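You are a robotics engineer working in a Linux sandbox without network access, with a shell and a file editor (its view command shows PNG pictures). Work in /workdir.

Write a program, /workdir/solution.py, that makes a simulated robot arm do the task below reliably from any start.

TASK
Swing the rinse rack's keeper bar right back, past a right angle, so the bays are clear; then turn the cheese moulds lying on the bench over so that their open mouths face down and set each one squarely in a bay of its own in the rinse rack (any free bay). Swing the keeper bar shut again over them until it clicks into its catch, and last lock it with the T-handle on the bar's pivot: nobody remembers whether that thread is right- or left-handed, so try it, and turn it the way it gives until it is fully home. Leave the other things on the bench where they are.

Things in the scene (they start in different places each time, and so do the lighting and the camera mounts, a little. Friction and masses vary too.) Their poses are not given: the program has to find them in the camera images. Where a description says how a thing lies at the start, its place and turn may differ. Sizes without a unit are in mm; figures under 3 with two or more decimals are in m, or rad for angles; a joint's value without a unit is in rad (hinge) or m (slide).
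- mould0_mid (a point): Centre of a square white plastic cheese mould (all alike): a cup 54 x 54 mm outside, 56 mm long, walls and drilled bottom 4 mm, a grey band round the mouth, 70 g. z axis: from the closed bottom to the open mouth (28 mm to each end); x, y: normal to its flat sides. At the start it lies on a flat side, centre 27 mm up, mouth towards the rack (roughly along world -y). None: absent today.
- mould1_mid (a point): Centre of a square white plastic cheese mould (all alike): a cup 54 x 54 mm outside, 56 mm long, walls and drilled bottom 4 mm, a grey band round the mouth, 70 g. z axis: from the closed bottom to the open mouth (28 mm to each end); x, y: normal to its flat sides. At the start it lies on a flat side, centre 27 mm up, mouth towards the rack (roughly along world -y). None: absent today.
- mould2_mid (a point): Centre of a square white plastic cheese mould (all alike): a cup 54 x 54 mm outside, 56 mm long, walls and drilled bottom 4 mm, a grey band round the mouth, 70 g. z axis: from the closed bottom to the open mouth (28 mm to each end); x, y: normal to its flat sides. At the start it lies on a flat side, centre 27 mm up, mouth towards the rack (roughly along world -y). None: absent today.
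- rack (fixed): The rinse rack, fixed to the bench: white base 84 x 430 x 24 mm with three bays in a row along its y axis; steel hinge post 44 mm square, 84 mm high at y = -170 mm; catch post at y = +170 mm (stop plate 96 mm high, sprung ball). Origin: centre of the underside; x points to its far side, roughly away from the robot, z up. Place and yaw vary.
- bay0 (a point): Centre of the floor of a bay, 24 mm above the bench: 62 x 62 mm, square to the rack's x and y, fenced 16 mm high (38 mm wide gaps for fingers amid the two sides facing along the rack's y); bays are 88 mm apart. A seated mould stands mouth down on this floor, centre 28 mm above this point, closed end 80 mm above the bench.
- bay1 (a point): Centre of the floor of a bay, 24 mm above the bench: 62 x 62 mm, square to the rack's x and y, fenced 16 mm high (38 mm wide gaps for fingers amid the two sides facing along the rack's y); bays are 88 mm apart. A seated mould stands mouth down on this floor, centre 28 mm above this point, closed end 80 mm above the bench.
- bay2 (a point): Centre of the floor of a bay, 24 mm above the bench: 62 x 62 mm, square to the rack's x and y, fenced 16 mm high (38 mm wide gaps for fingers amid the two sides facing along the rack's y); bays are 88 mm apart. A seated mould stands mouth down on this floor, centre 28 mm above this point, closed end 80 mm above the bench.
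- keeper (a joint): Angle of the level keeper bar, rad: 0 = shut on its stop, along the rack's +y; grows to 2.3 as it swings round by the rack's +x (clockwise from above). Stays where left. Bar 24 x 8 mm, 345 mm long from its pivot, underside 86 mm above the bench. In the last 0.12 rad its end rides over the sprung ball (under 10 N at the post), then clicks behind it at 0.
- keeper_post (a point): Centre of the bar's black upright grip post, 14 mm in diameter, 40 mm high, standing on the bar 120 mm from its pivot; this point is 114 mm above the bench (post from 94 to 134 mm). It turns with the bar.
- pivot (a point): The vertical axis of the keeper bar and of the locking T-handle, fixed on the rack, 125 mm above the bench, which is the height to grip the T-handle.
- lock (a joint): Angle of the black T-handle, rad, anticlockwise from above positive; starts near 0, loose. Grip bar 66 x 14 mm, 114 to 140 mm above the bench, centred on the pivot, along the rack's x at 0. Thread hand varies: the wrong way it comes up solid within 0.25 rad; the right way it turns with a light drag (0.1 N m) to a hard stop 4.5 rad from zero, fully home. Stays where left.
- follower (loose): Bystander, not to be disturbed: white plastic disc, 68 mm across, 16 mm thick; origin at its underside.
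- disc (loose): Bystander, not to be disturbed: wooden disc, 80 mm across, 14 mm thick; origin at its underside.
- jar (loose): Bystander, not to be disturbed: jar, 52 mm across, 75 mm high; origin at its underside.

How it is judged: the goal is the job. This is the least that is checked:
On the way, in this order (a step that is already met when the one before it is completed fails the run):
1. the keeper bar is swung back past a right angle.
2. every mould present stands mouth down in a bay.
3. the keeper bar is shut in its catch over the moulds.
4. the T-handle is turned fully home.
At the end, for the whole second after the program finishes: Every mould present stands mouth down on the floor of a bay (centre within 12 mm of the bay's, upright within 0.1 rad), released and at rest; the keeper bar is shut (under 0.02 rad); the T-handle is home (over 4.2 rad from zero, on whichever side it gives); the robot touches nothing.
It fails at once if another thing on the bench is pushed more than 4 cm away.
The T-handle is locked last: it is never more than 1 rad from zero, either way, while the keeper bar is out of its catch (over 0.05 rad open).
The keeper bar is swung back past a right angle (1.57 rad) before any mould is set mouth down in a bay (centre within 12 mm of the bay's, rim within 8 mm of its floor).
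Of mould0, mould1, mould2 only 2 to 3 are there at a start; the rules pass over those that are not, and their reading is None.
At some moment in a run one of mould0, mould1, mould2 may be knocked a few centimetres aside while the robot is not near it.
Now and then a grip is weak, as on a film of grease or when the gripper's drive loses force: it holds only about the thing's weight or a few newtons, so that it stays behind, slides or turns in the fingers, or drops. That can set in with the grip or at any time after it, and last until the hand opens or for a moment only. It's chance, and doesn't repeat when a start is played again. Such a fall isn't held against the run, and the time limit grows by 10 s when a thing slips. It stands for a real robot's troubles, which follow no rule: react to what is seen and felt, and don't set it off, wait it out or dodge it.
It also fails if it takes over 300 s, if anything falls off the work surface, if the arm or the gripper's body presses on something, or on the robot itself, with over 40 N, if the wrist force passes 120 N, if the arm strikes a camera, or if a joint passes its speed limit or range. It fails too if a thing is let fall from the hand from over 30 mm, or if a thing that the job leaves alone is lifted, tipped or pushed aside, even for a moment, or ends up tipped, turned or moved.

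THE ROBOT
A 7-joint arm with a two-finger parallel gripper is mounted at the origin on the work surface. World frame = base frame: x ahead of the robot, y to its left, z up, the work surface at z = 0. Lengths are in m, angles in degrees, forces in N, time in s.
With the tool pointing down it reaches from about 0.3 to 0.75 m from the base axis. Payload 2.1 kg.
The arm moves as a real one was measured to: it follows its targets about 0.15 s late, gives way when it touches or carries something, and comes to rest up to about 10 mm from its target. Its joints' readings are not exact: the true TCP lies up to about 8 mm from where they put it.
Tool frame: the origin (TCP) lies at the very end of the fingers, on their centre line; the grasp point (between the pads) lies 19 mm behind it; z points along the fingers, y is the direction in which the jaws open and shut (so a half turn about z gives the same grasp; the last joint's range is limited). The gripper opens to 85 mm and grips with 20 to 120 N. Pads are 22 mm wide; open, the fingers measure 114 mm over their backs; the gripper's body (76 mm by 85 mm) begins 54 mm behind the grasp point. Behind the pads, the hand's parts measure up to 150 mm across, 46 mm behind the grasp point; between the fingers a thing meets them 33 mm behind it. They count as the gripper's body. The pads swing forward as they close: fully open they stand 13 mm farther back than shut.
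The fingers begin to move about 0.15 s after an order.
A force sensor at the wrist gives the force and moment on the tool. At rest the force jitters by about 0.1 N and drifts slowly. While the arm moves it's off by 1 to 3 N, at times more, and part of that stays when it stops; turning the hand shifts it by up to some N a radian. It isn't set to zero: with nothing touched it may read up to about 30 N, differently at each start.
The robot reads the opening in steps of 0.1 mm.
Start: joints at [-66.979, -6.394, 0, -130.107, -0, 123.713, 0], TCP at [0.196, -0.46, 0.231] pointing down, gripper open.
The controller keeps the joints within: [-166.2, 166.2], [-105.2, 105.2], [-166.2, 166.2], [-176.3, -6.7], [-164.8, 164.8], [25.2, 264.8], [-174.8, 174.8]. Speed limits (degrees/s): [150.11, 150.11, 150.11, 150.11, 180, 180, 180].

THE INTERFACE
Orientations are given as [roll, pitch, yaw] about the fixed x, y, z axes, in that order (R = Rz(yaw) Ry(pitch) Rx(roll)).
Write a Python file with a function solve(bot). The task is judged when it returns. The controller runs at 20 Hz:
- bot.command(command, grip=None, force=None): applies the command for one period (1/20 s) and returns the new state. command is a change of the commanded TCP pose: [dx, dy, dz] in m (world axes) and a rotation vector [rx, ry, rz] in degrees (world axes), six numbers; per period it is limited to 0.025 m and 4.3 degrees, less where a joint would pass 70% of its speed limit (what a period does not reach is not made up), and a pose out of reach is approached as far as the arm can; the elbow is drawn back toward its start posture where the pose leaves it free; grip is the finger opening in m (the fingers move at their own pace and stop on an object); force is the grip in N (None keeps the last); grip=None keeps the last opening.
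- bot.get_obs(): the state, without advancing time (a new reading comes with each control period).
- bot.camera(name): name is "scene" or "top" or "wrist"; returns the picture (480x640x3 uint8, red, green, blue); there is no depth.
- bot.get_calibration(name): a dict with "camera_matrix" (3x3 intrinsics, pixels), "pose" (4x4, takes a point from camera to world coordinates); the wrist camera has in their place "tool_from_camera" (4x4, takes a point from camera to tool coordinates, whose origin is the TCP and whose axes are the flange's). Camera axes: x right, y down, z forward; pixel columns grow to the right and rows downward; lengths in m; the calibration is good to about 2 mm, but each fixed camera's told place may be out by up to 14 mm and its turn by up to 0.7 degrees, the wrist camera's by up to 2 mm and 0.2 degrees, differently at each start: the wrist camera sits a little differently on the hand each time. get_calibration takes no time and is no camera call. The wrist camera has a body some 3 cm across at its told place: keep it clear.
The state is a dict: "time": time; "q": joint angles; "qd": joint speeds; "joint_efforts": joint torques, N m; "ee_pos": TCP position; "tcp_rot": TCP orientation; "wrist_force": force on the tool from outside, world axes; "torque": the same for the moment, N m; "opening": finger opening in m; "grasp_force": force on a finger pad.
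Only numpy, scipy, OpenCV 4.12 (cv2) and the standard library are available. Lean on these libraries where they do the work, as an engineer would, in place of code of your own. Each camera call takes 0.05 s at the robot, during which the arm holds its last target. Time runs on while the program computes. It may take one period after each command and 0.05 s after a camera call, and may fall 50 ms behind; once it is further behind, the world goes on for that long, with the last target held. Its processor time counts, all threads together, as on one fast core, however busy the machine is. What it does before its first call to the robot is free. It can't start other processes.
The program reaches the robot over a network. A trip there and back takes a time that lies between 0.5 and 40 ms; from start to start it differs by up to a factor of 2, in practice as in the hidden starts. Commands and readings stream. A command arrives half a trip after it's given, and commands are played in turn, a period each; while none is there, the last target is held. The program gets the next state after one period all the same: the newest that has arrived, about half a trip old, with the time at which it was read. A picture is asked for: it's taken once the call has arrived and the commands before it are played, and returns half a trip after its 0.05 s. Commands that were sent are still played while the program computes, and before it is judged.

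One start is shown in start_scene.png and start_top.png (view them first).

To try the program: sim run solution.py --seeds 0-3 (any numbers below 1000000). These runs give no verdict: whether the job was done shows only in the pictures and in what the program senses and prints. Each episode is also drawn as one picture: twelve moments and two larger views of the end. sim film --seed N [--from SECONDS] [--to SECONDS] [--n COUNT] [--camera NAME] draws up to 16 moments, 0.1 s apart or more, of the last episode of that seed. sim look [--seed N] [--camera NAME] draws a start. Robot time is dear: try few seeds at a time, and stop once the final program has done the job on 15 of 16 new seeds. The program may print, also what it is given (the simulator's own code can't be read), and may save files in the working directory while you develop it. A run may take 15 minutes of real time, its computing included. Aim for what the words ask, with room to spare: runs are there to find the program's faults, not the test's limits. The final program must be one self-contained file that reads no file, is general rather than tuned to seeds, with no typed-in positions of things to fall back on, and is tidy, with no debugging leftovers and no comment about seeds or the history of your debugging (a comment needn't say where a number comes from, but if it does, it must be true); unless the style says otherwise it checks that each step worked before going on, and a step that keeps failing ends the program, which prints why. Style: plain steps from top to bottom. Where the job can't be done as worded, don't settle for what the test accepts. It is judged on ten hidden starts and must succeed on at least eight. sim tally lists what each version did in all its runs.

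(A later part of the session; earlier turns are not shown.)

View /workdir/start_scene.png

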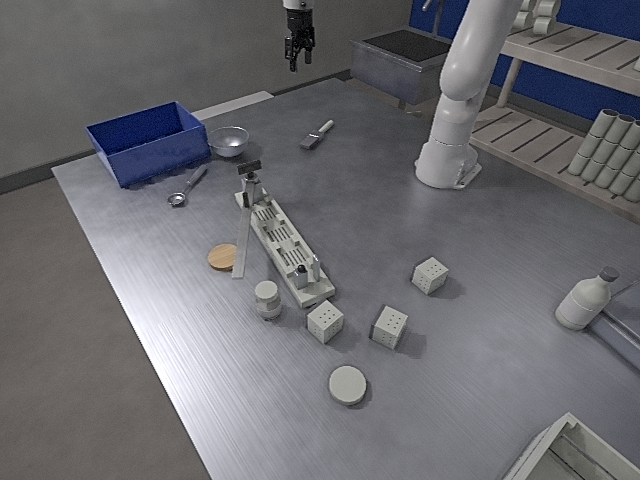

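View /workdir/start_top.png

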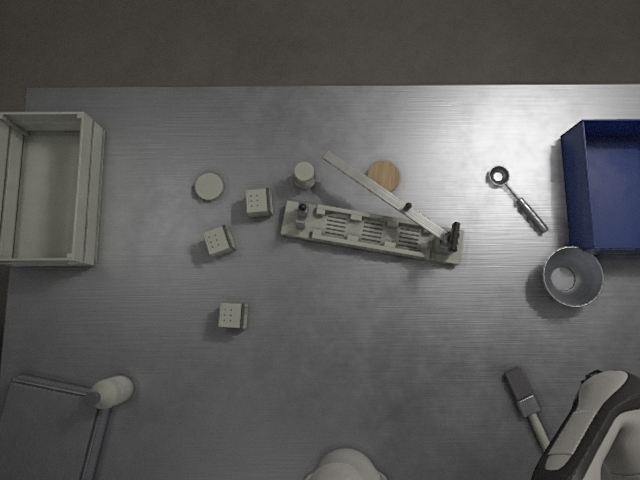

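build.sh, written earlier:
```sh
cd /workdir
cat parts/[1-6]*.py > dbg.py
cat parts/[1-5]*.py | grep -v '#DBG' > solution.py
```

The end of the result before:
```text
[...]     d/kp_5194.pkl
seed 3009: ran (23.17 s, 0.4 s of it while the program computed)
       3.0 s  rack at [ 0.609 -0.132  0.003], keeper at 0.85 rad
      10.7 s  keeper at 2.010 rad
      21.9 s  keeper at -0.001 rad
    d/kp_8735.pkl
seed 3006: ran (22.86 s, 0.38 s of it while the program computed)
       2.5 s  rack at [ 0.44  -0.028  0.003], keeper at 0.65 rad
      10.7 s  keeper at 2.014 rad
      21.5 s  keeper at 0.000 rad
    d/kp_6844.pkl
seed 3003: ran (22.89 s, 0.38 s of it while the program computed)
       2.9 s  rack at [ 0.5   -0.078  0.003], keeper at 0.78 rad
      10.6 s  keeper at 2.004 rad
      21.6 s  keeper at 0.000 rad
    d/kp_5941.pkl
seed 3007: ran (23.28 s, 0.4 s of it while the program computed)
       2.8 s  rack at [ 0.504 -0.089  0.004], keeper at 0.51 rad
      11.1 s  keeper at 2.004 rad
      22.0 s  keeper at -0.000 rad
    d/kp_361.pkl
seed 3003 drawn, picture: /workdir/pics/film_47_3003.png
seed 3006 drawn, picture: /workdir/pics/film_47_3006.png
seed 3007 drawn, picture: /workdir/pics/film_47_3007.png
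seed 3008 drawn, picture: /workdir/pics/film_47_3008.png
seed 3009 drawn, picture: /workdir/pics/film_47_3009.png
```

```bash
cd /workdir && cat > t24.py <<'E'
from t2 import *
import glob
out=[]
for f in sorted(glob.glob('d/kp_*.pkl')+glob.glob('d/run_*.pkl')):
    try:
        V=views(f);rack=refine_rack(V[1],find_rack(V[0]),.032,LEVEL)
    except Exception as e: print(f,e);continue
    shots=pickle.load(open(f,'rb'))[1]
    for i,v in enumerate(V[1:],1):
        if np.linalg.norm(apply(inv(rack),v.tool[:3,3])-(.1,-.06,.22))<.03 and abs(heading(v.tool)-heading(rack))<.1: out.append((f,i,v,rack,shots[i][1]))
pickle.dump(out,open('d/keeper_views.p','wb'));print(len(out))
E
python3 t24.py; cat > t25.py <<'E'
from t2 import *
from dev import rect
D=pickle.load(open('d/keeper_views.p','rb'))
a=np.arange(16)*np.pi/8;circ=np.c_[np.cos(a),np.sin(a),0*a]
C=np.array([0,POST_RADIUS,.134])
RIM=np.c_[C+.007*circ,np.cross(Z,circ),np.tile(np.r_[Z,1],(16,1))]
a=np.arange(32)*np.pi/16;circ=np.c_[np.cos(a),np.sin(a),0*a]
RIM=np.c_[C+.007*circ,np.cross(Z,circ),np.tile(np.r_[Z,1],(32,1))]
from scipy.signal import find_peaks
for f,i,v,rack,im in D:
    piv=rack@frame(Y*PIVOT_Y);angles=-np.arange(-.08,2.38,.01)
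    post=darkness(v,piv,POST_TOP,angles);R=[]
    for k in np.flatnonzero(post>.15):
        bar=piv@frame(rotvec=Z*angles[k])
        bar,sc=fit_edges(v,bar,BAR_EDGES,np.array([np.r_[bar[:3,0],0,0,0],FREE[5]]),(5,3,2))
        if distance(bar,piv)<.005:
            an=wrap(heading(rack)-heading(bar))
            rim=fit_edges(v,bar,RIM,FREE[:2],(4,2))[1]
            m=match_edges(v,bar,BAR_EDGES,2)
            R.append((an,np.interp(an,-angles,post),sc,rim,np.median(m[3]) if m else 0))
    R=np.array(R);R=R[np.argsort(-R[:,2]*np.minimum(R[:,1],.4))];K=[]
    for r in R:
        if all(abs(r[0]-k[0])>.08 for k in K):K.append(r)
    print(f[2:-4],i,*[k.round(2) for k in K[:3]])
E
python3 t25.py
```

```text
48
kp_361 1 [0.51 0.58 0.38 0.64 0.23] [0.37 0.38 0.17 0.19 0.02] [2.25 0.2  0.27 0.29 0.02]
kp_361 2 [2.   0.73 0.69 0.64 0.16] [1.42 0.24 0.17 0.12 0.02] [2.23 0.16 0.24 0.17 0.02]
kp_361 3 [-0.    0.54  0.65  0.48  0.17] [0.16 0.42 0.29 0.17 0.05] [2.29 0.16 0.29 0.19 0.03]
kp_5194 1 [0.42 0.68 0.64 0.38 0.17] [0.3  0.39 0.42 0.14 0.04] [2.21 0.47 0.26 0.21 0.02]
kp_5194 2 [0.29 0.41 0.4  0.26 0.04] [0.42 0.69 0.4  0.45 0.19] [2.22 0.57 0.26 0.24 0.02]
kp_5194 3 [0.43 0.69 0.57 0.55 0.19] [0.29 0.42 0.39 0.05 0.05] [2.23 0.45 0.26 0.21 0.02]
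kp_5941 1 [0.78 0.7  0.78 0.4  0.13] [0.92 0.26 0.24 0.   0.02] [0.7  0.17 0.29 0.29 0.03]
kp_5941 2 [2.   0.59 0.58 0.52 0.07] [1.68 0.27 0.16 0.26 0.02] [1.57 0.16 0.15 0.14 0.02]
kp_5941 3 [0.   0.7  0.67 0.36 0.3 ] [1.82 0.2  0.13 0.31 0.01] [1.72 0.18 0.13 0.21 0.02]
kp_6844 1 [0.66 0.87 0.61 0.52 0.18] [0.55 0.59 0.34 0.24 0.03] [0.34 0.29 0.33 0.19 0.03]
kp_6844 2 [2.01 0.56 0.62 0.69 0.25] [1.55 0.3  0.23 0.29 0.02]
kp_6844 3 [0.   0.67 0.72 0.38 0.19] [-0.08  0.29  0.36  0.19  0.06] [0.09 0.21 0.26 0.14 0.05]
kp_8735 1 [0.85 0.72 0.75 0.64 0.12] [0.72 0.48 0.28 0.14 0.03] [0.38 0.44 0.22 0.38 0.02]
kp_8735 2 [2.01 0.6  0.67 0.74 0.3 ] [1.37 0.34 0.13 0.29 0.02] [0.39 0.16 0.16 0.12 0.02]
kp_8735 3 [-0.    0.83  0.72  0.26  0.18] [0.08 0.29 0.26 0.29 0.04] [0.16 0.17 0.26 0.14 0.03]
run_1028 1 [0.83 0.62 0.81 0.67 0.13] [0.38 0.39 0.23 0.14 0.02] [0.74 0.34 0.24 0.43 0.02]
run_1028 2 [2.03 0.46 0.39 0.55 0.1 ] [0.38 0.33 0.28 0.17 0.03] [-0.    0.14  0.52  0.14  0.12]
run_1028 40 [-0.    0.57  0.6   0.55  0.23] [0.09 0.28 0.46 0.14 0.05] [0.4  0.25 0.24 0.14 0.02]
run_1028 41 [-0.    0.56  0.55  0.55  0.24] [0.13 0.4  0.3  0.24 0.04] [0.38 0.29 0.26 0.12 0.02]
run_1028 42 [0.03 0.55 0.51 0.48 0.26] [0.16 0.31 0.33 0.19 0.04] [0.38 0.27 0.23 0.21 0.02]
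run_1028 43 [-0.01  0.55  0.51  0.55  0.25] [0.15 0.4  0.29 0.14 0.04] [0.39 0.27 0.26 0.14 0.03]
run_2019 1 [0.61 0.84 0.76 0.38 0.14] [0.41 0.4  0.35 0.19 0.03] [0.16 0.33 0.32 0.31 0.05]
run_2019 2 [2.03 0.67 0.7  0.64 0.19] [0.16 0.33 0.32 0.24 0.05] [1.62 0.35 0.25 0.14 0.03]
run_2019 45 [0.   0.81 0.82 0.4  0.31] [0.17 0.43 0.29 0.12 0.04] [0.08 0.21 0.3  0.19 0.1 ]
run_2019 49 [0.01 0.79 0.82 0.36 0.32] [0.15 0.52 0.31 0.14 0.04] [-0.07  0.41  0.27  0.19  0.04]
run_2100 1 [0.98 0.54 0.78 0.57 0.13] [0.35 0.47 0.29 0.14 0.03] [0.71 0.19 0.28 0.1  0.02]
run_2100 2 [2.   0.46 0.57 0.52 0.1 ] [0.37 0.46 0.29 0.19 0.03]
run_368 1 [0.35 0.64 0.64 0.31 0.21] [0.2  0.35 0.49 0.21 0.07]
run_368 2 [2.02 0.52 0.74 0.57 0.15] [1.7  0.19 0.33 0.19 0.03] [1.62 0.23 0.26 0.36 0.05]
run_368 48 [0.   0.62 0.76 0.38 0.3 ] [-0.08  0.45  0.35  0.26  0.04] [0.16 0.34 0.41 0.21 0.05]
run_368 52 [0.01 0.64 0.72 0.38 0.29] [0.16 0.32 0.39 0.24 0.05] [-0.08  0.47  0.29  0.1   0.04]
run_4231 1 [0.92 0.72 0.8  0.33 0.17] [0.48 0.41 0.29 0.38 0.03] [0.17 0.42 0.28 0.12 0.05]
run_4231 2 [2.   0.71 0.62 0.62 0.1 ] [0.15 0.43 0.26 0.14 0.04] [0.36 0.21 0.27 0.24 0.03]
run_4231 56 [0.   0.75 0.78 0.4  0.3 ] [0.16 0.69 0.24 0.19 0.03] [0.42 0.18 0.28 0.17 0.03]
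run_4231 60 [0.   0.81 0.76 0.29 0.31] [0.15 0.62 0.24 0.12 0.03] [0.42 0.17 0.28 0.14 0.03]
run_5031 1 [0.23 0.73 0.71 0.29 0.23] [-0.    0.27  0.52  0.26  0.13] [0.38 0.36 0.24 0.31 0.02]
run_5031 2 [2.01 0.67 0.67 0.57 0.13] [0.36 0.36 0.31 0.17 0.02] [-0.    0.21  0.52  0.19  0.13]
run_5031 62 [-0.    0.75  0.62  0.33  0.32] [0.17 0.62 0.34 0.24 0.06] [0.38 0.33 0.27 0.24 0.02]
run_5454 1 [0.74 0.7  0.77 0.43 0.12] [0.56 0.27 0.32 0.12 0.03] [0.44 0.22 0.32 0.05 0.03]
run_5454 2 [2.   0.67 0.56 0.57 0.07] [0.36 0.17 0.31 0.12 0.03]
run_7680 1 [0.26 1.08 0.66 0.57 0.19] [2.32 0.35 0.38 0.17 0.03] [-0.05  0.32  0.31  0.33  0.07]
run_7680 2 [2.   1.   0.68 0.21 0.15] [1.75 0.84 0.37 0.29 0.04] [2.25 0.42 0.33 0.36 0.03]
run_7680 49 [0.   1.07 0.71 0.57 0.23] [2.38 0.54 0.39 0.38 0.03] [1.89 0.6  0.35 0.17 0.03]
run_7680 53 [0.   1.05 0.74 0.52 0.24] [0.16 0.58 0.3  0.21 0.04] [2.24 0.42 0.28 0.43 0.03]
run_8209 1 [0.35 0.89 0.52 0.26 0.22] [-0.    0.35  0.58  0.14  0.14] [0.11 0.35 0.37 0.17 0.04]
run_8209 2 [2.02 0.67 0.43 0.67 0.24] [1.51 0.27 0.24 0.19 0.02] [0.37 0.18 0.24 0.17 0.03]
run_8209 51 [0.   0.68 0.64 0.36 0.21] [-0.08  0.37  0.4   0.26  0.05] [0.14 0.41 0.27 0.26 0.04]
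run_8209 55 [0.   0.75 0.64 0.38 0.2 ] [-0.08  0.31  0.38  0.33  0.05] [0.15 0.49 0.28 0.07 0.03]
```

```bash
cd /workdir && cat > t26.py <<'E'
from t2 import *
import time
D=pickle.load(open('d/keeper_views.p','rb'))
a=np.arange(32)*np.pi/16;circ=np.c_[np.cos(a),np.sin(a),0*a];C=np.array([0,POST_RADIUS,.134])
DISC=C+np.vstack([r*circ[::s] for r,s in((.002,8),(.004,4),(.0056,2))])
A=[]
for f,i,v,rack,im in D:
    piv=rack@frame(Y*PIVOT_Y);angles=-np.arange(-.08,2.38,.01)
    post=darkness(v,piv,POST_TOP,angles);disc=darkness(v,piv,DISC,angles);R=[];t=time.process_time()
    for k in np.flatnonzero(post>.2):
        bar=piv@frame(rotvec=Z*angles[k])
        bar,sc=fit_edges(v,bar,BAR_EDGES,np.array([np.r_[bar[:3,0],0,0,0],FREE[5]]),(5,3,2))
        m=match_edges(v,bar,BAR_EDGES,2)
        if distance(bar,piv)<.005 and m:
            an=wrap(heading(rack)-heading(bar))
            good=abs(m[2])<1
            R.append((an,np.interp(an,-angles,post),np.interp(an,-angles,disc),sc,np.median(m[3]),np.mean(np.minimum(m[3],.15)*good),np.mean(np.minimum(m[3],.3)*np.exp(-m[2]**2))))
    A.append(np.array(R))
print(time.process_time()-t)
F={'old':lambda r:r[1]*r[3],'cap':lambda r:np.minimum(r[1],.6)*r[3],'med':lambda r:r[1]*r[3]*r[4],'capmed':lambda r:np.minimum(r[1],.6)*r[3]*np.minimum(r[4],.15),
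'mean':lambda r:r[1]*r[5],'disc*med':lambda r:r[2]*r[3]*r[4],'disc*mean':lambda r:r[2]*r[5],'g':lambda r:r[1]*r[6],'p*med':lambda r:r[1]*r[4]}
truth=[R[np.argmax(F['med'](R.T)),0] for R in A]
for n,fn in F.items():
    rat=[];sh=[];lo=[];hi=[]
    for R,t in zip(A,truth):
        s=fn(R.T);near=abs(R[:,0]-t)<.06;rat.append(s[near].max()/max([1e-9,*s[~near]]));lo.append(s[near].max());hi.append(max([0,*s[~near]]))
        if abs(t)<.05: sh.append(R[np.argmax(s),0])
    print(n,np.sort(rat)[:5].round(1),'true min %.4f false max %.4f'%(min(lo),max(hi)),np.round(np.array(sh)*1000).astype(int))
print(np.round(truth,2))
E
python3 t26.py
```

```text
0.032107916999999375
old [1.3 1.8 1.9 2.  2. ] true min 0.1802 false max 0.3093 [ 0  0  0 -1 -2  0 28 -1  2  7  4  5  1  2 -2  1  1  3  1]
cap [1.5 1.6 1.8 1.8 1.9] true min 0.1802 false max 0.2211 [ 0  0  0 -1 -2  0 28 -1  2  7  4  5  1  2 -2  1  1  3  1]
med [2.2 3.7 4.2 6.8 6.9] true min 0.0183 false max 0.0281 [ 0  0  0 -1 -2  0 28 -1  2  7  4  5  1  2 -2  1  1  3  1]
capmed [1.7 2.2 3.6 3.8 4.7] true min 0.0183 false max 0.0281 [ 0  0  0 -1 -2  0 28 -1  2  7  4  5  1  2 -2  1  1  3  1]
mean [2.2 2.4 2.5 2.5 3. ] true min 0.0347 false max 0.0303 [ 0  0  0 -1 -2  0 28 -1  2  7  4  5 -1  2 -3  1  1  3  1]
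disc*med [2.8 3.1 6.1 6.5 6.6] true min 0.0190 false max 0.0262 [ 0  0  0 -1 -2  0 28 -1  2  7  4  5  1  2 -2  1  1  3  1]
disc*mean [2.  2.1 2.3 2.6 2.8] true min 0.0363 false max 0.0283 [ 0  0  0 -1 -2  0 28 -1  2  6  4  5 -1  2 -3  1  1  3  1]
g [2.5 2.6 2.7 2.7 2.8] true min 0.0295 false max 0.0458 [ 0  0  0 -1 -2  0 28 -1  2  7  4  5  1  2 -2  1  0  3  1]
p*med [3.1 3.3 3.4 4.1 4.2] true min 0.0479 false max 0.0486 [ 0  0  0 -1 -2 -1 29 -1  2  7  4  5 -1 -4 -2  0  0 -6  1]
[ 0.51  2.   -0.    0.42  0.42  0.43  0.78  2.    0.    0.65  2.01  0.    0.85  2.01 -0.    0.83  2.03 -0.   -0.    0.03 -0.    0.61  2.03  0.    0.01  0.98  2.    0.35  2.02  0.    0.01  0.92  2.
  0.    0.    0.23  2.01 -0.    0.74  2.    0.26  2.    0.    0.    0.34  2.02  0.    0.  ]
```

```bash
cd /workdir && python3 - <<'E'
p='parts/2_vision.py';s=open(p).read()
old=s[s.index('def find_keeper('):s.index('def find_handle(')]
new='''def find_keeper(view, rack, expected, doubt):
    """The keeper's angle, within `doubt` of `expected`: where the black post and the bar's edges show together."""
    pivot = rack @ frame(Y * PIVOT_Y)
    angles = np.arange(max(expected - doubt, -0.06), min(expected + doubt, 2.36), 0.01)
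    post = darkness(view, pivot, POST_TOP, -angles)
    fits = []
    for angle in angles[post > 0.2]:
        bar = pivot @ frame(rotvec=-Z * angle)
        bar, share = fit_edges(view, bar, BAR_EDGES, np.array([np.r_[bar[:3, 0], 0, 0, 0], FREE[5]]), (5, 3, 2))
        if share > 0 and distance(bar, pivot) < 0.005:
            angle, contrast = wrap(heading(rack) - heading(bar)), match_edges(view, bar, BAR_EDGES, 2)[3]
            fits.append((share * np.median(contrast) * np.interp(angle, angles, post), angle))
    print("   keeper", post.max(), angles[np.argmax(post)], np.array(sorted(fits)[::-6]).T)  #DBG
    if not fits or max(fits)[0] < 0.004:
        raise Failure("the wrist camera does not find the keeper bar")
    return max(fits)[1]


'''
s=s.replace(old,new);open(p,'w').write(s)
p='parts/5_steps.py';s=open(p).read()
s=s.replace("scene.keeper = find_keeper(view, scene.rack)\n","scene.keeper = find_keeper(view, scene.rack, np.pi / 4, 0.85)       # it starts short of a right angle\n")
s=s.replace("def look_at_keeper(arm, scene):","def look_at_keeper(arm, scene, doubt):")
s=s.replace("find_keeper(arm.look(), scene.rack)","find_keeper(arm.look(), scene.rack, scene.keeper, doubt)")
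s=s.replace('''    arm.grip = 0.05
    travel''','''    arm.grip, doubt = 0.05, np.pi
    travel''')
s=s.replace('''            arm.relax()
        arm.fingers(0.05)
''','''            arm.relax()
        if arm.opening > 0.008:                                 # the post is still between the fingers
            scene.keeper, doubt = np.arctan2(*apply(inv(scene.pivot), arm.tool[:3, 3])[:2]), 0.4
        arm.fingers(0.05)
''')
s=s.replace('''speed=0.15)
    look_at_keeper(arm, scene)
''','''speed=0.15)
    look_at_keeper(arm, scene, doubt)
''')
s=s.replace("        look_at_keeper(arm, scene)\n","        look_at_keeper(arm, scene, 0.4)\n")
open(p,'w').write(s)
E
sh build.sh; grep -n "look_at_keeper\|find_keeper" solution.py; cat > t27.py <<'E'
import pickle,numpy as np,dbg,solution as S
D=pickle.load(open('d/keeper_views.p','rb'))
print(np.round([S.find_keeper(v,r,1,np.pi) for f,i,v,r,im in D],2))
print(np.round([S.find_keeper(v,r,np.pi/4,.85) for f,i,v,r,im in D if i==1],2))
E
python3 t27.py; sim film --seed 1000 --from 0 --to 400 --n 2 --camera top
```

```text
367:def find_keeper(view, rack, expected, doubt):
786:    scene.keeper = find_keeper(view, scene.rack, np.pi / 4, 0.85)       # it starts short of a right angle
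790:def look_at_keeper(arm, scene, doubt):
793:    scene.keeper = find_keeper(arm.look(), scene.rack, scene.keeper, doubt)
826:    look_at_keeper(arm, scene, doubt)
1144:        look_at_keeper(arm, scene, 0.4)
[ 0.51  2.   -0.    0.42  0.42  0.43  0.78  2.    0.    0.65  2.01  0.
  0.85  2.01 -0.    0.83  2.03 -0.   -0.    0.03 -0.    0.61  2.03  0.
  0.01  0.98  2.    0.35  2.02  0.    0.01  0.92  2.    0.    0.    0.23
  2.01 -0.    0.74  2.    0.26  2.    0.    0.    0.34  2.02  0.    0.  ]
[0.51 0.42 0.78 0.65 0.85 0.83 0.61 0.98 0.35 0.92 0.23 0.74 0.26 0.34]
picture: /workdir/pics/part_2_1000.png
```

```bash
cd /workdir && cat > t28.py <<'E'
import subprocess,cv2,numpy as np
rows=[]
for s in range(1000,1010):
    f=subprocess.run(f'sim film --seed {s} --from 0 --to 400 --n 2 --camera top'.split(),capture_output=True,text=True).stdout.split()[-1]
    im=cv2.imread(f);h,w=im.shape[:2];print(im.shape)
    a,b=im[:,:w//2],im[:,w//2:]
    g=lambda x:(lambda y:y-cv2.GaussianBlur(y,(0,0),3))(np.log(cv2.cvtColor(x,cv2.COLOR_BGR2GRAY)+8.))
    rows.append(cv2.putText(np.uint8(np.clip(128+400*(g(a)-g(b)),0,255))[:h*2//3],str(s),(5,25),0,1,255,2))
cv2.imwrite('m.png',np.vstack([np.hstack(rows[i:i+2]) for i in range(0,10,2)]))
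E
python3 t28.py
```

View /workdir/m.png

```text
(450, 1200, 3)
(450, 1200, 3)
(450, 1200, 3)
(450, 1200, 3)
(450, 1200, 3)
(450, 1200, 3)
(450, 1200, 3)
(450, 1200, 3)
(450, 1200, 3)
(450, 1200, 3)
```

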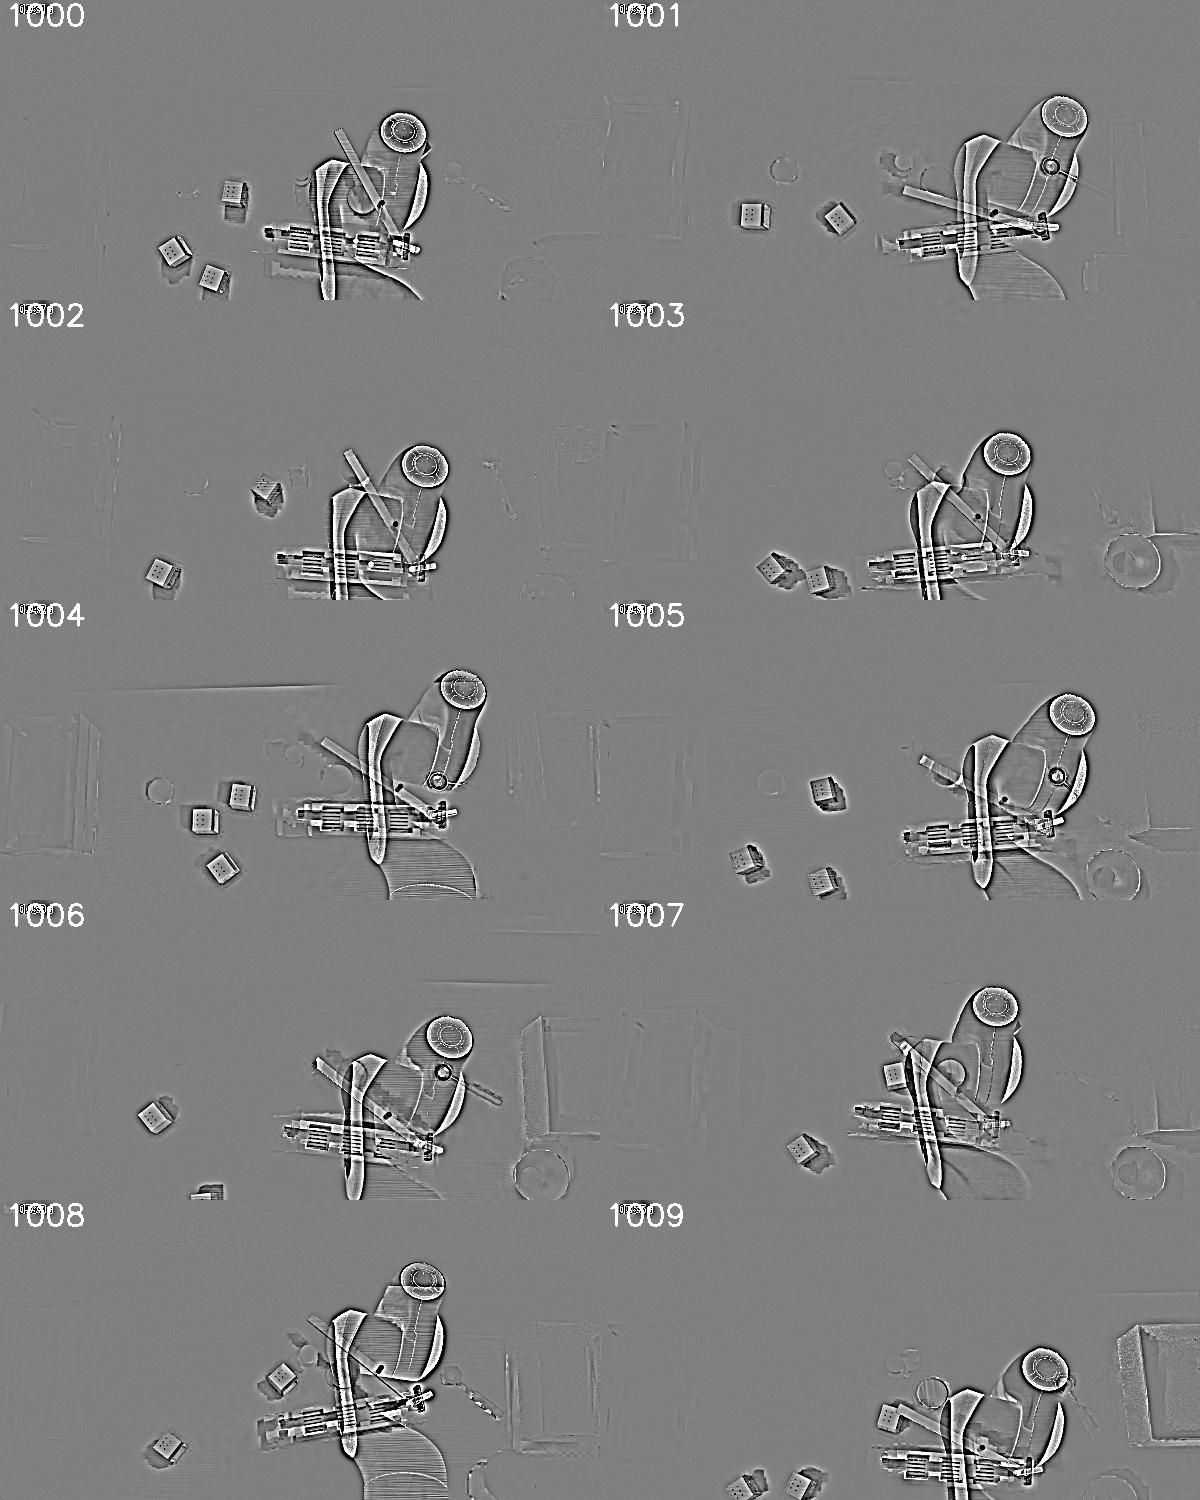

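```bash
cd /workdir && cat > t29.py <<'E'
import subprocess,cv2,numpy as np,sys
f=subprocess.run(f'sim film --seed 1009 --from {sys.argv[1]} --to {sys.argv[2]} --n 16 --camera {sys.argv[3]}'.split(),capture_output=True,text=True).stdout.split()[-1]
cv2.imwrite('m.png',cv2.resize(cv2.imread(f),None,fx=1.5,fy=1.5,interpolation=cv2.INTER_CUBIC))
E
python3 t29.py 0 150 top
```

View /workdir/m.png

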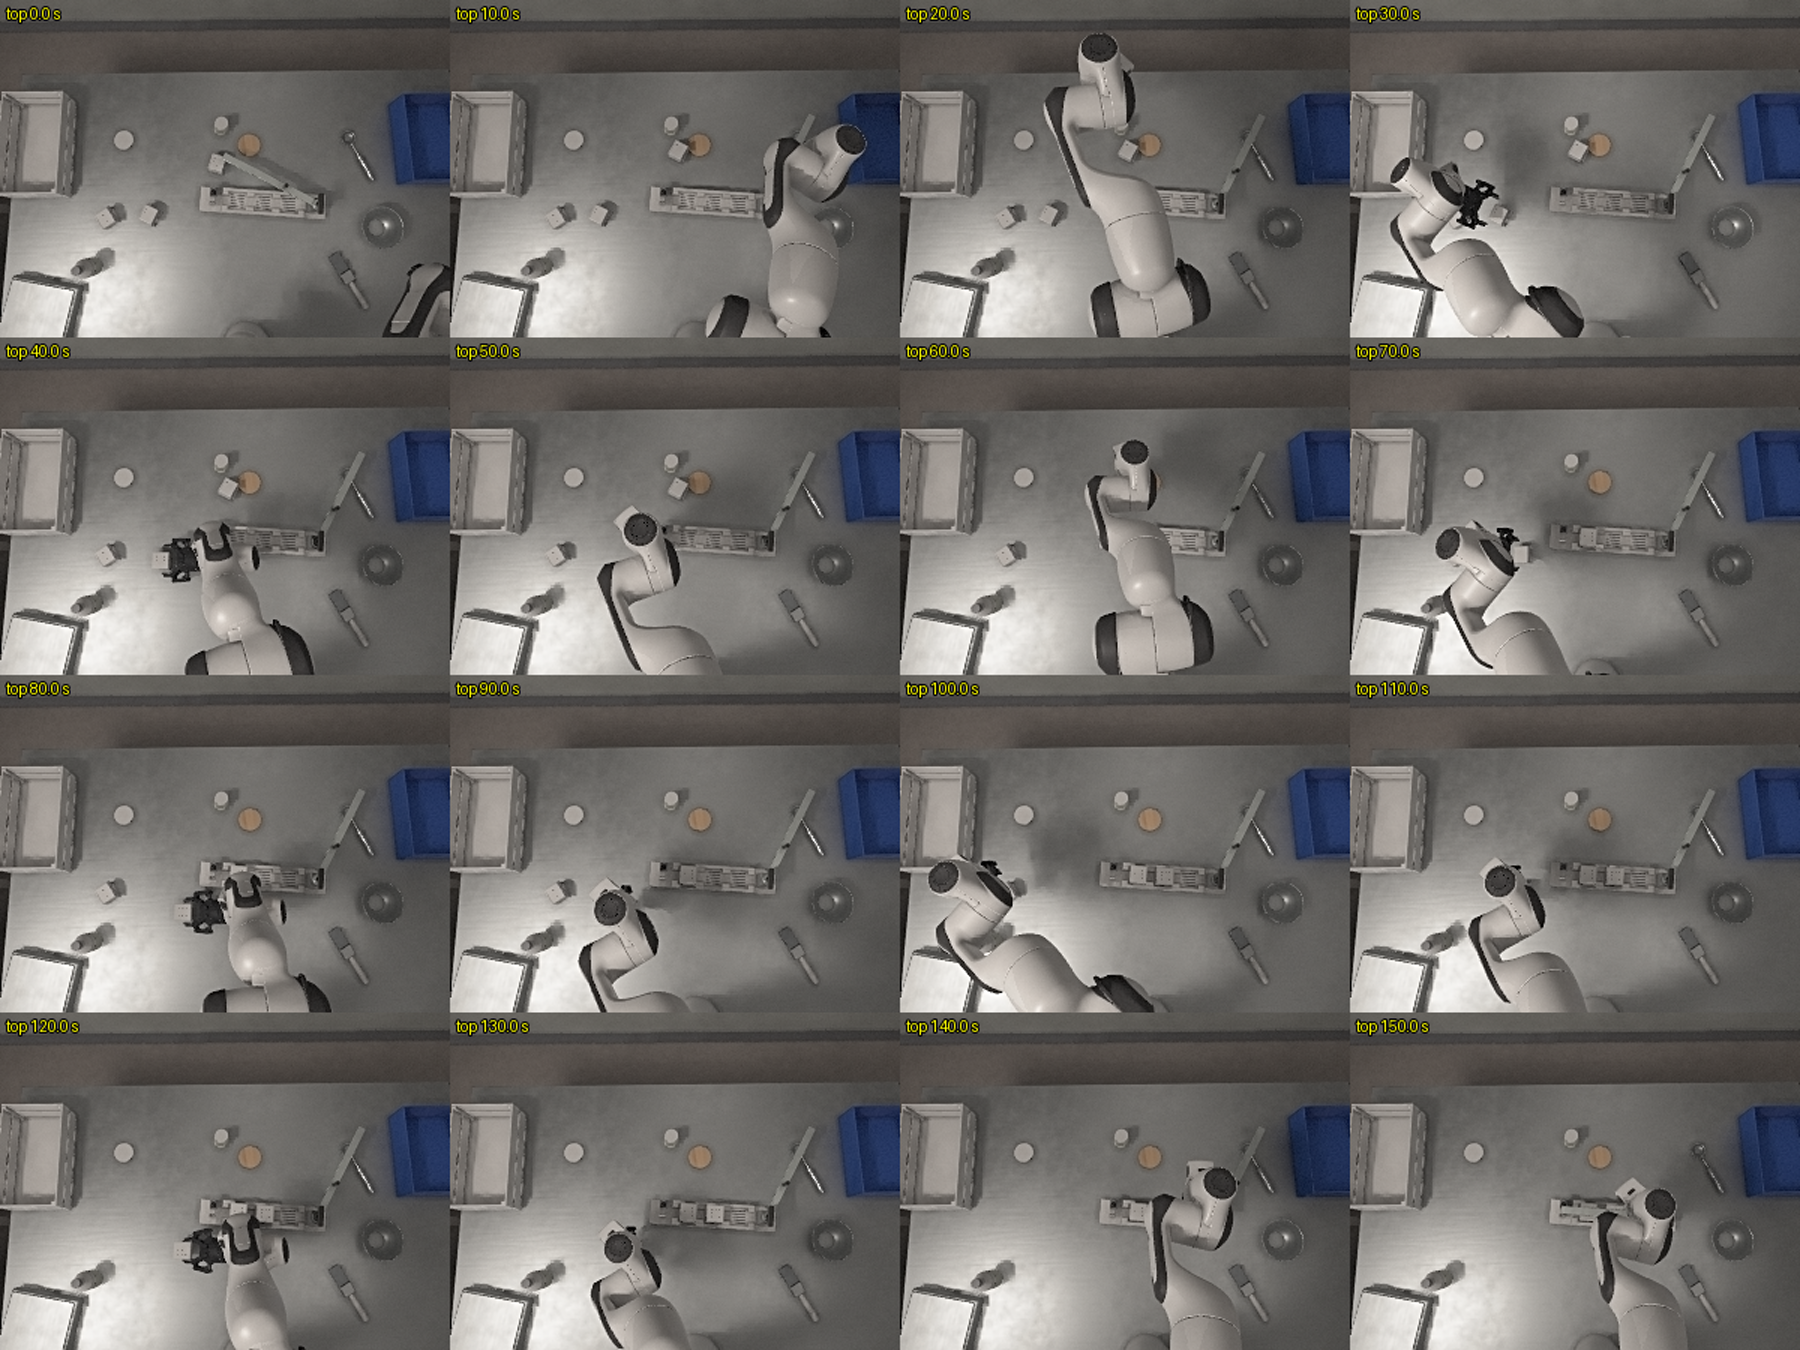

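```bash
cd /workdir && md5sum solution.py; sim run solution.py --seeds 3008,4000-4003 2>&1; python3 ends.py 4000 4001 4002 4003; sim tally | tail -1
```

View /workdir/m.png

```text
5f0728da2ca946ec6d1a36a8d3a4ca19  solution.py
seed 3008: ran (159.44 s, 4.17 s of it while the program computed)
  peaks (forces smoothed over 0.04 s; joint_speed as a share of its limit): {'wrist_N': 18.18, 'joint_speed': 0.68}
  printed:
       2.5 s  rack at [ 0.45  -0.143  0.003], keeper at 0.42 rad
      11.2 s  keeper at 1.992 rad
      26.8 s  3 moulds found
      45.2 s  mould set down
      58.6 s  mould seated
      76.0 s  mould set down
      89.6 s  mould seated
     108.3 s  mould set down
     121.9 s  mould seated
     136.1 s  keeper at -0.001 rad
     145.0 s  T-handle at 2.14 rad
     155.9 s  T-handle at 4.50 rad, solid
     158.1 s  keeper at -0.001 rad
     158.1 s  done: 3 moulds seated, keeper shut, T-handle home
seed 4000: ran (164.6 s, 4.44 s of it while the program computed)
  peaks (forces smoothed over 0.04 s; joint_speed as a share of its limit): {'wrist_N': 17.13, 'joint_speed': 0.61}
  printed:
       3.1 s  rack at [ 0.543 -0.1    0.003], keeper at 0.84 rad
      10.8 s  keeper at 2.013 rad
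      26.1 s  3 moulds found
      44.7 s  mould set down
      50.5 s  the grip is weak or the mould slipped as it was lifted
      65.9 s  mould seated
      82.0 s  mould set down
      95.0 s  mould seated
     113.5 s  mould set down
     126.8 s  mould seated
     140.7 s  keeper at 0.000 rad
     145.2 s  the thread does not give that way
     151.8 s  T-handle at -3.32 rad
     161.4 s  T-handle at -4.52 rad, solid
     163.3 s  keeper at 0.001 rad
     163.3 s  done: 3 moulds seated, keeper shut, T-handle home
seed 4001: ran (134.94 s, 3.5 s of it while the program computed)
  peaks (forces smoothed over 0.04 s; joint_speed as a share of its limit): {'wrist_N': 19.01, 'joint_speed': 0.56}
  printed:
       3.2 s  rack at [ 0.543 -0.063  0.004], keeper at 0.30 rad
      12.1 s  keeper at 1.992 rad
      27.2 s  2 moulds found
      44.3 s  mould set down
      57.6 s  mould seated
      73.7 s  mould set down
      86.6 s  mould seated
     110.3 s  keeper at 0.000 rad
     115.0 s  the thread does not give that way
     121.5 s  T-handle at -2.98 rad
     131.7 s  T-handle at -4.50 rad, solid
     133.6 s  keeper at -0.000 rad
     133.6 s  done: 2 moulds seated, keeper shut, T-handle home
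seed 4002: ran (151.67 s, 4.17 s of it while the program computed)
  peaks (forces smoothed over 0.04 s; joint_speed as a share of its limit): {'wrist_N': 16.54, 'joint_speed': 0.59}
  printed:
       2.7 s  rack at [0.462 0.008 0.003], keeper at 0.37 rad
      11.3 s  keeper at 1.995 rad
      26.0 s  3 moulds found
      43.2 s  mould set down
      55.0 s  mould seated
      71.5 s  mould set down
      84.1 s  mould seated
     101.7 s  mould set down
     114.2 s  mould seated
     127.6 s  keeper at 0.004 rad
     132.3 s  the thread does not give that way
     138.5 s  T-handle at -2.97 rad
     148.5 s  T-handle at -4.52 rad, solid
     150.4 s  keeper at 0.002 rad
     150.4 s  done: 3 moulds seated, keeper shut, T-handle home
seed 4003: ran (198.43 s, 4.62 s of it while the program computed)
  peaks (forces smoothed over 0.04 s; joint_speed as a share of its limit): {'wrist_N': 17.93, 'joint_speed': 0.71}
  printed:
       2.4 s  rack at [ 0.436 -0.049  0.   ], keeper at 0.24 rad
      11.4 s  keeper at 2.004 rad
      26.8 s  3 moulds found
      45.9 s  mould set down
      59.0 s  mould seated
      72.3 s  mould set down
      88.6 s  mould set down
      94.2 s  the grip is weak or the mould slipped as it was lifted
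     111.0 s  mould seated
     127.0 s  mould set down
     144.9 s  mould set down
     158.8 s  mould seated
     173.1 s  keeper at -0.000 rad
     178.4 s  the thread does not give that way
     185.1 s  T-handle at -3.17 rad
     195.3 s  T-handle at -4.50 rad, solid
     197.1 s  keeper at -0.003 rad
     197.1 s  done: 3 moulds seated, keeper shut, T-handle home
seed 3008 drawn, picture: /workdir/pics/film_52_3008.png
seed 4000 drawn, picture: /workdir/pics/film_52_4000.png
seed 4001 drawn, picture: /workdir/pics/film_52_4001.png
seed 4002 drawn, picture: /workdir/pics/film_52_4002.png
seed 4003 drawn, picture: /workdir/pics/film_52_4003.png
5 run
version 16, solution.py as it stands: 5 runs, on seeds 3008,4000-4003; peak wrist force 19 N, highest fall 0 mm, largest shift of a thing to be left alone 0 mm
```

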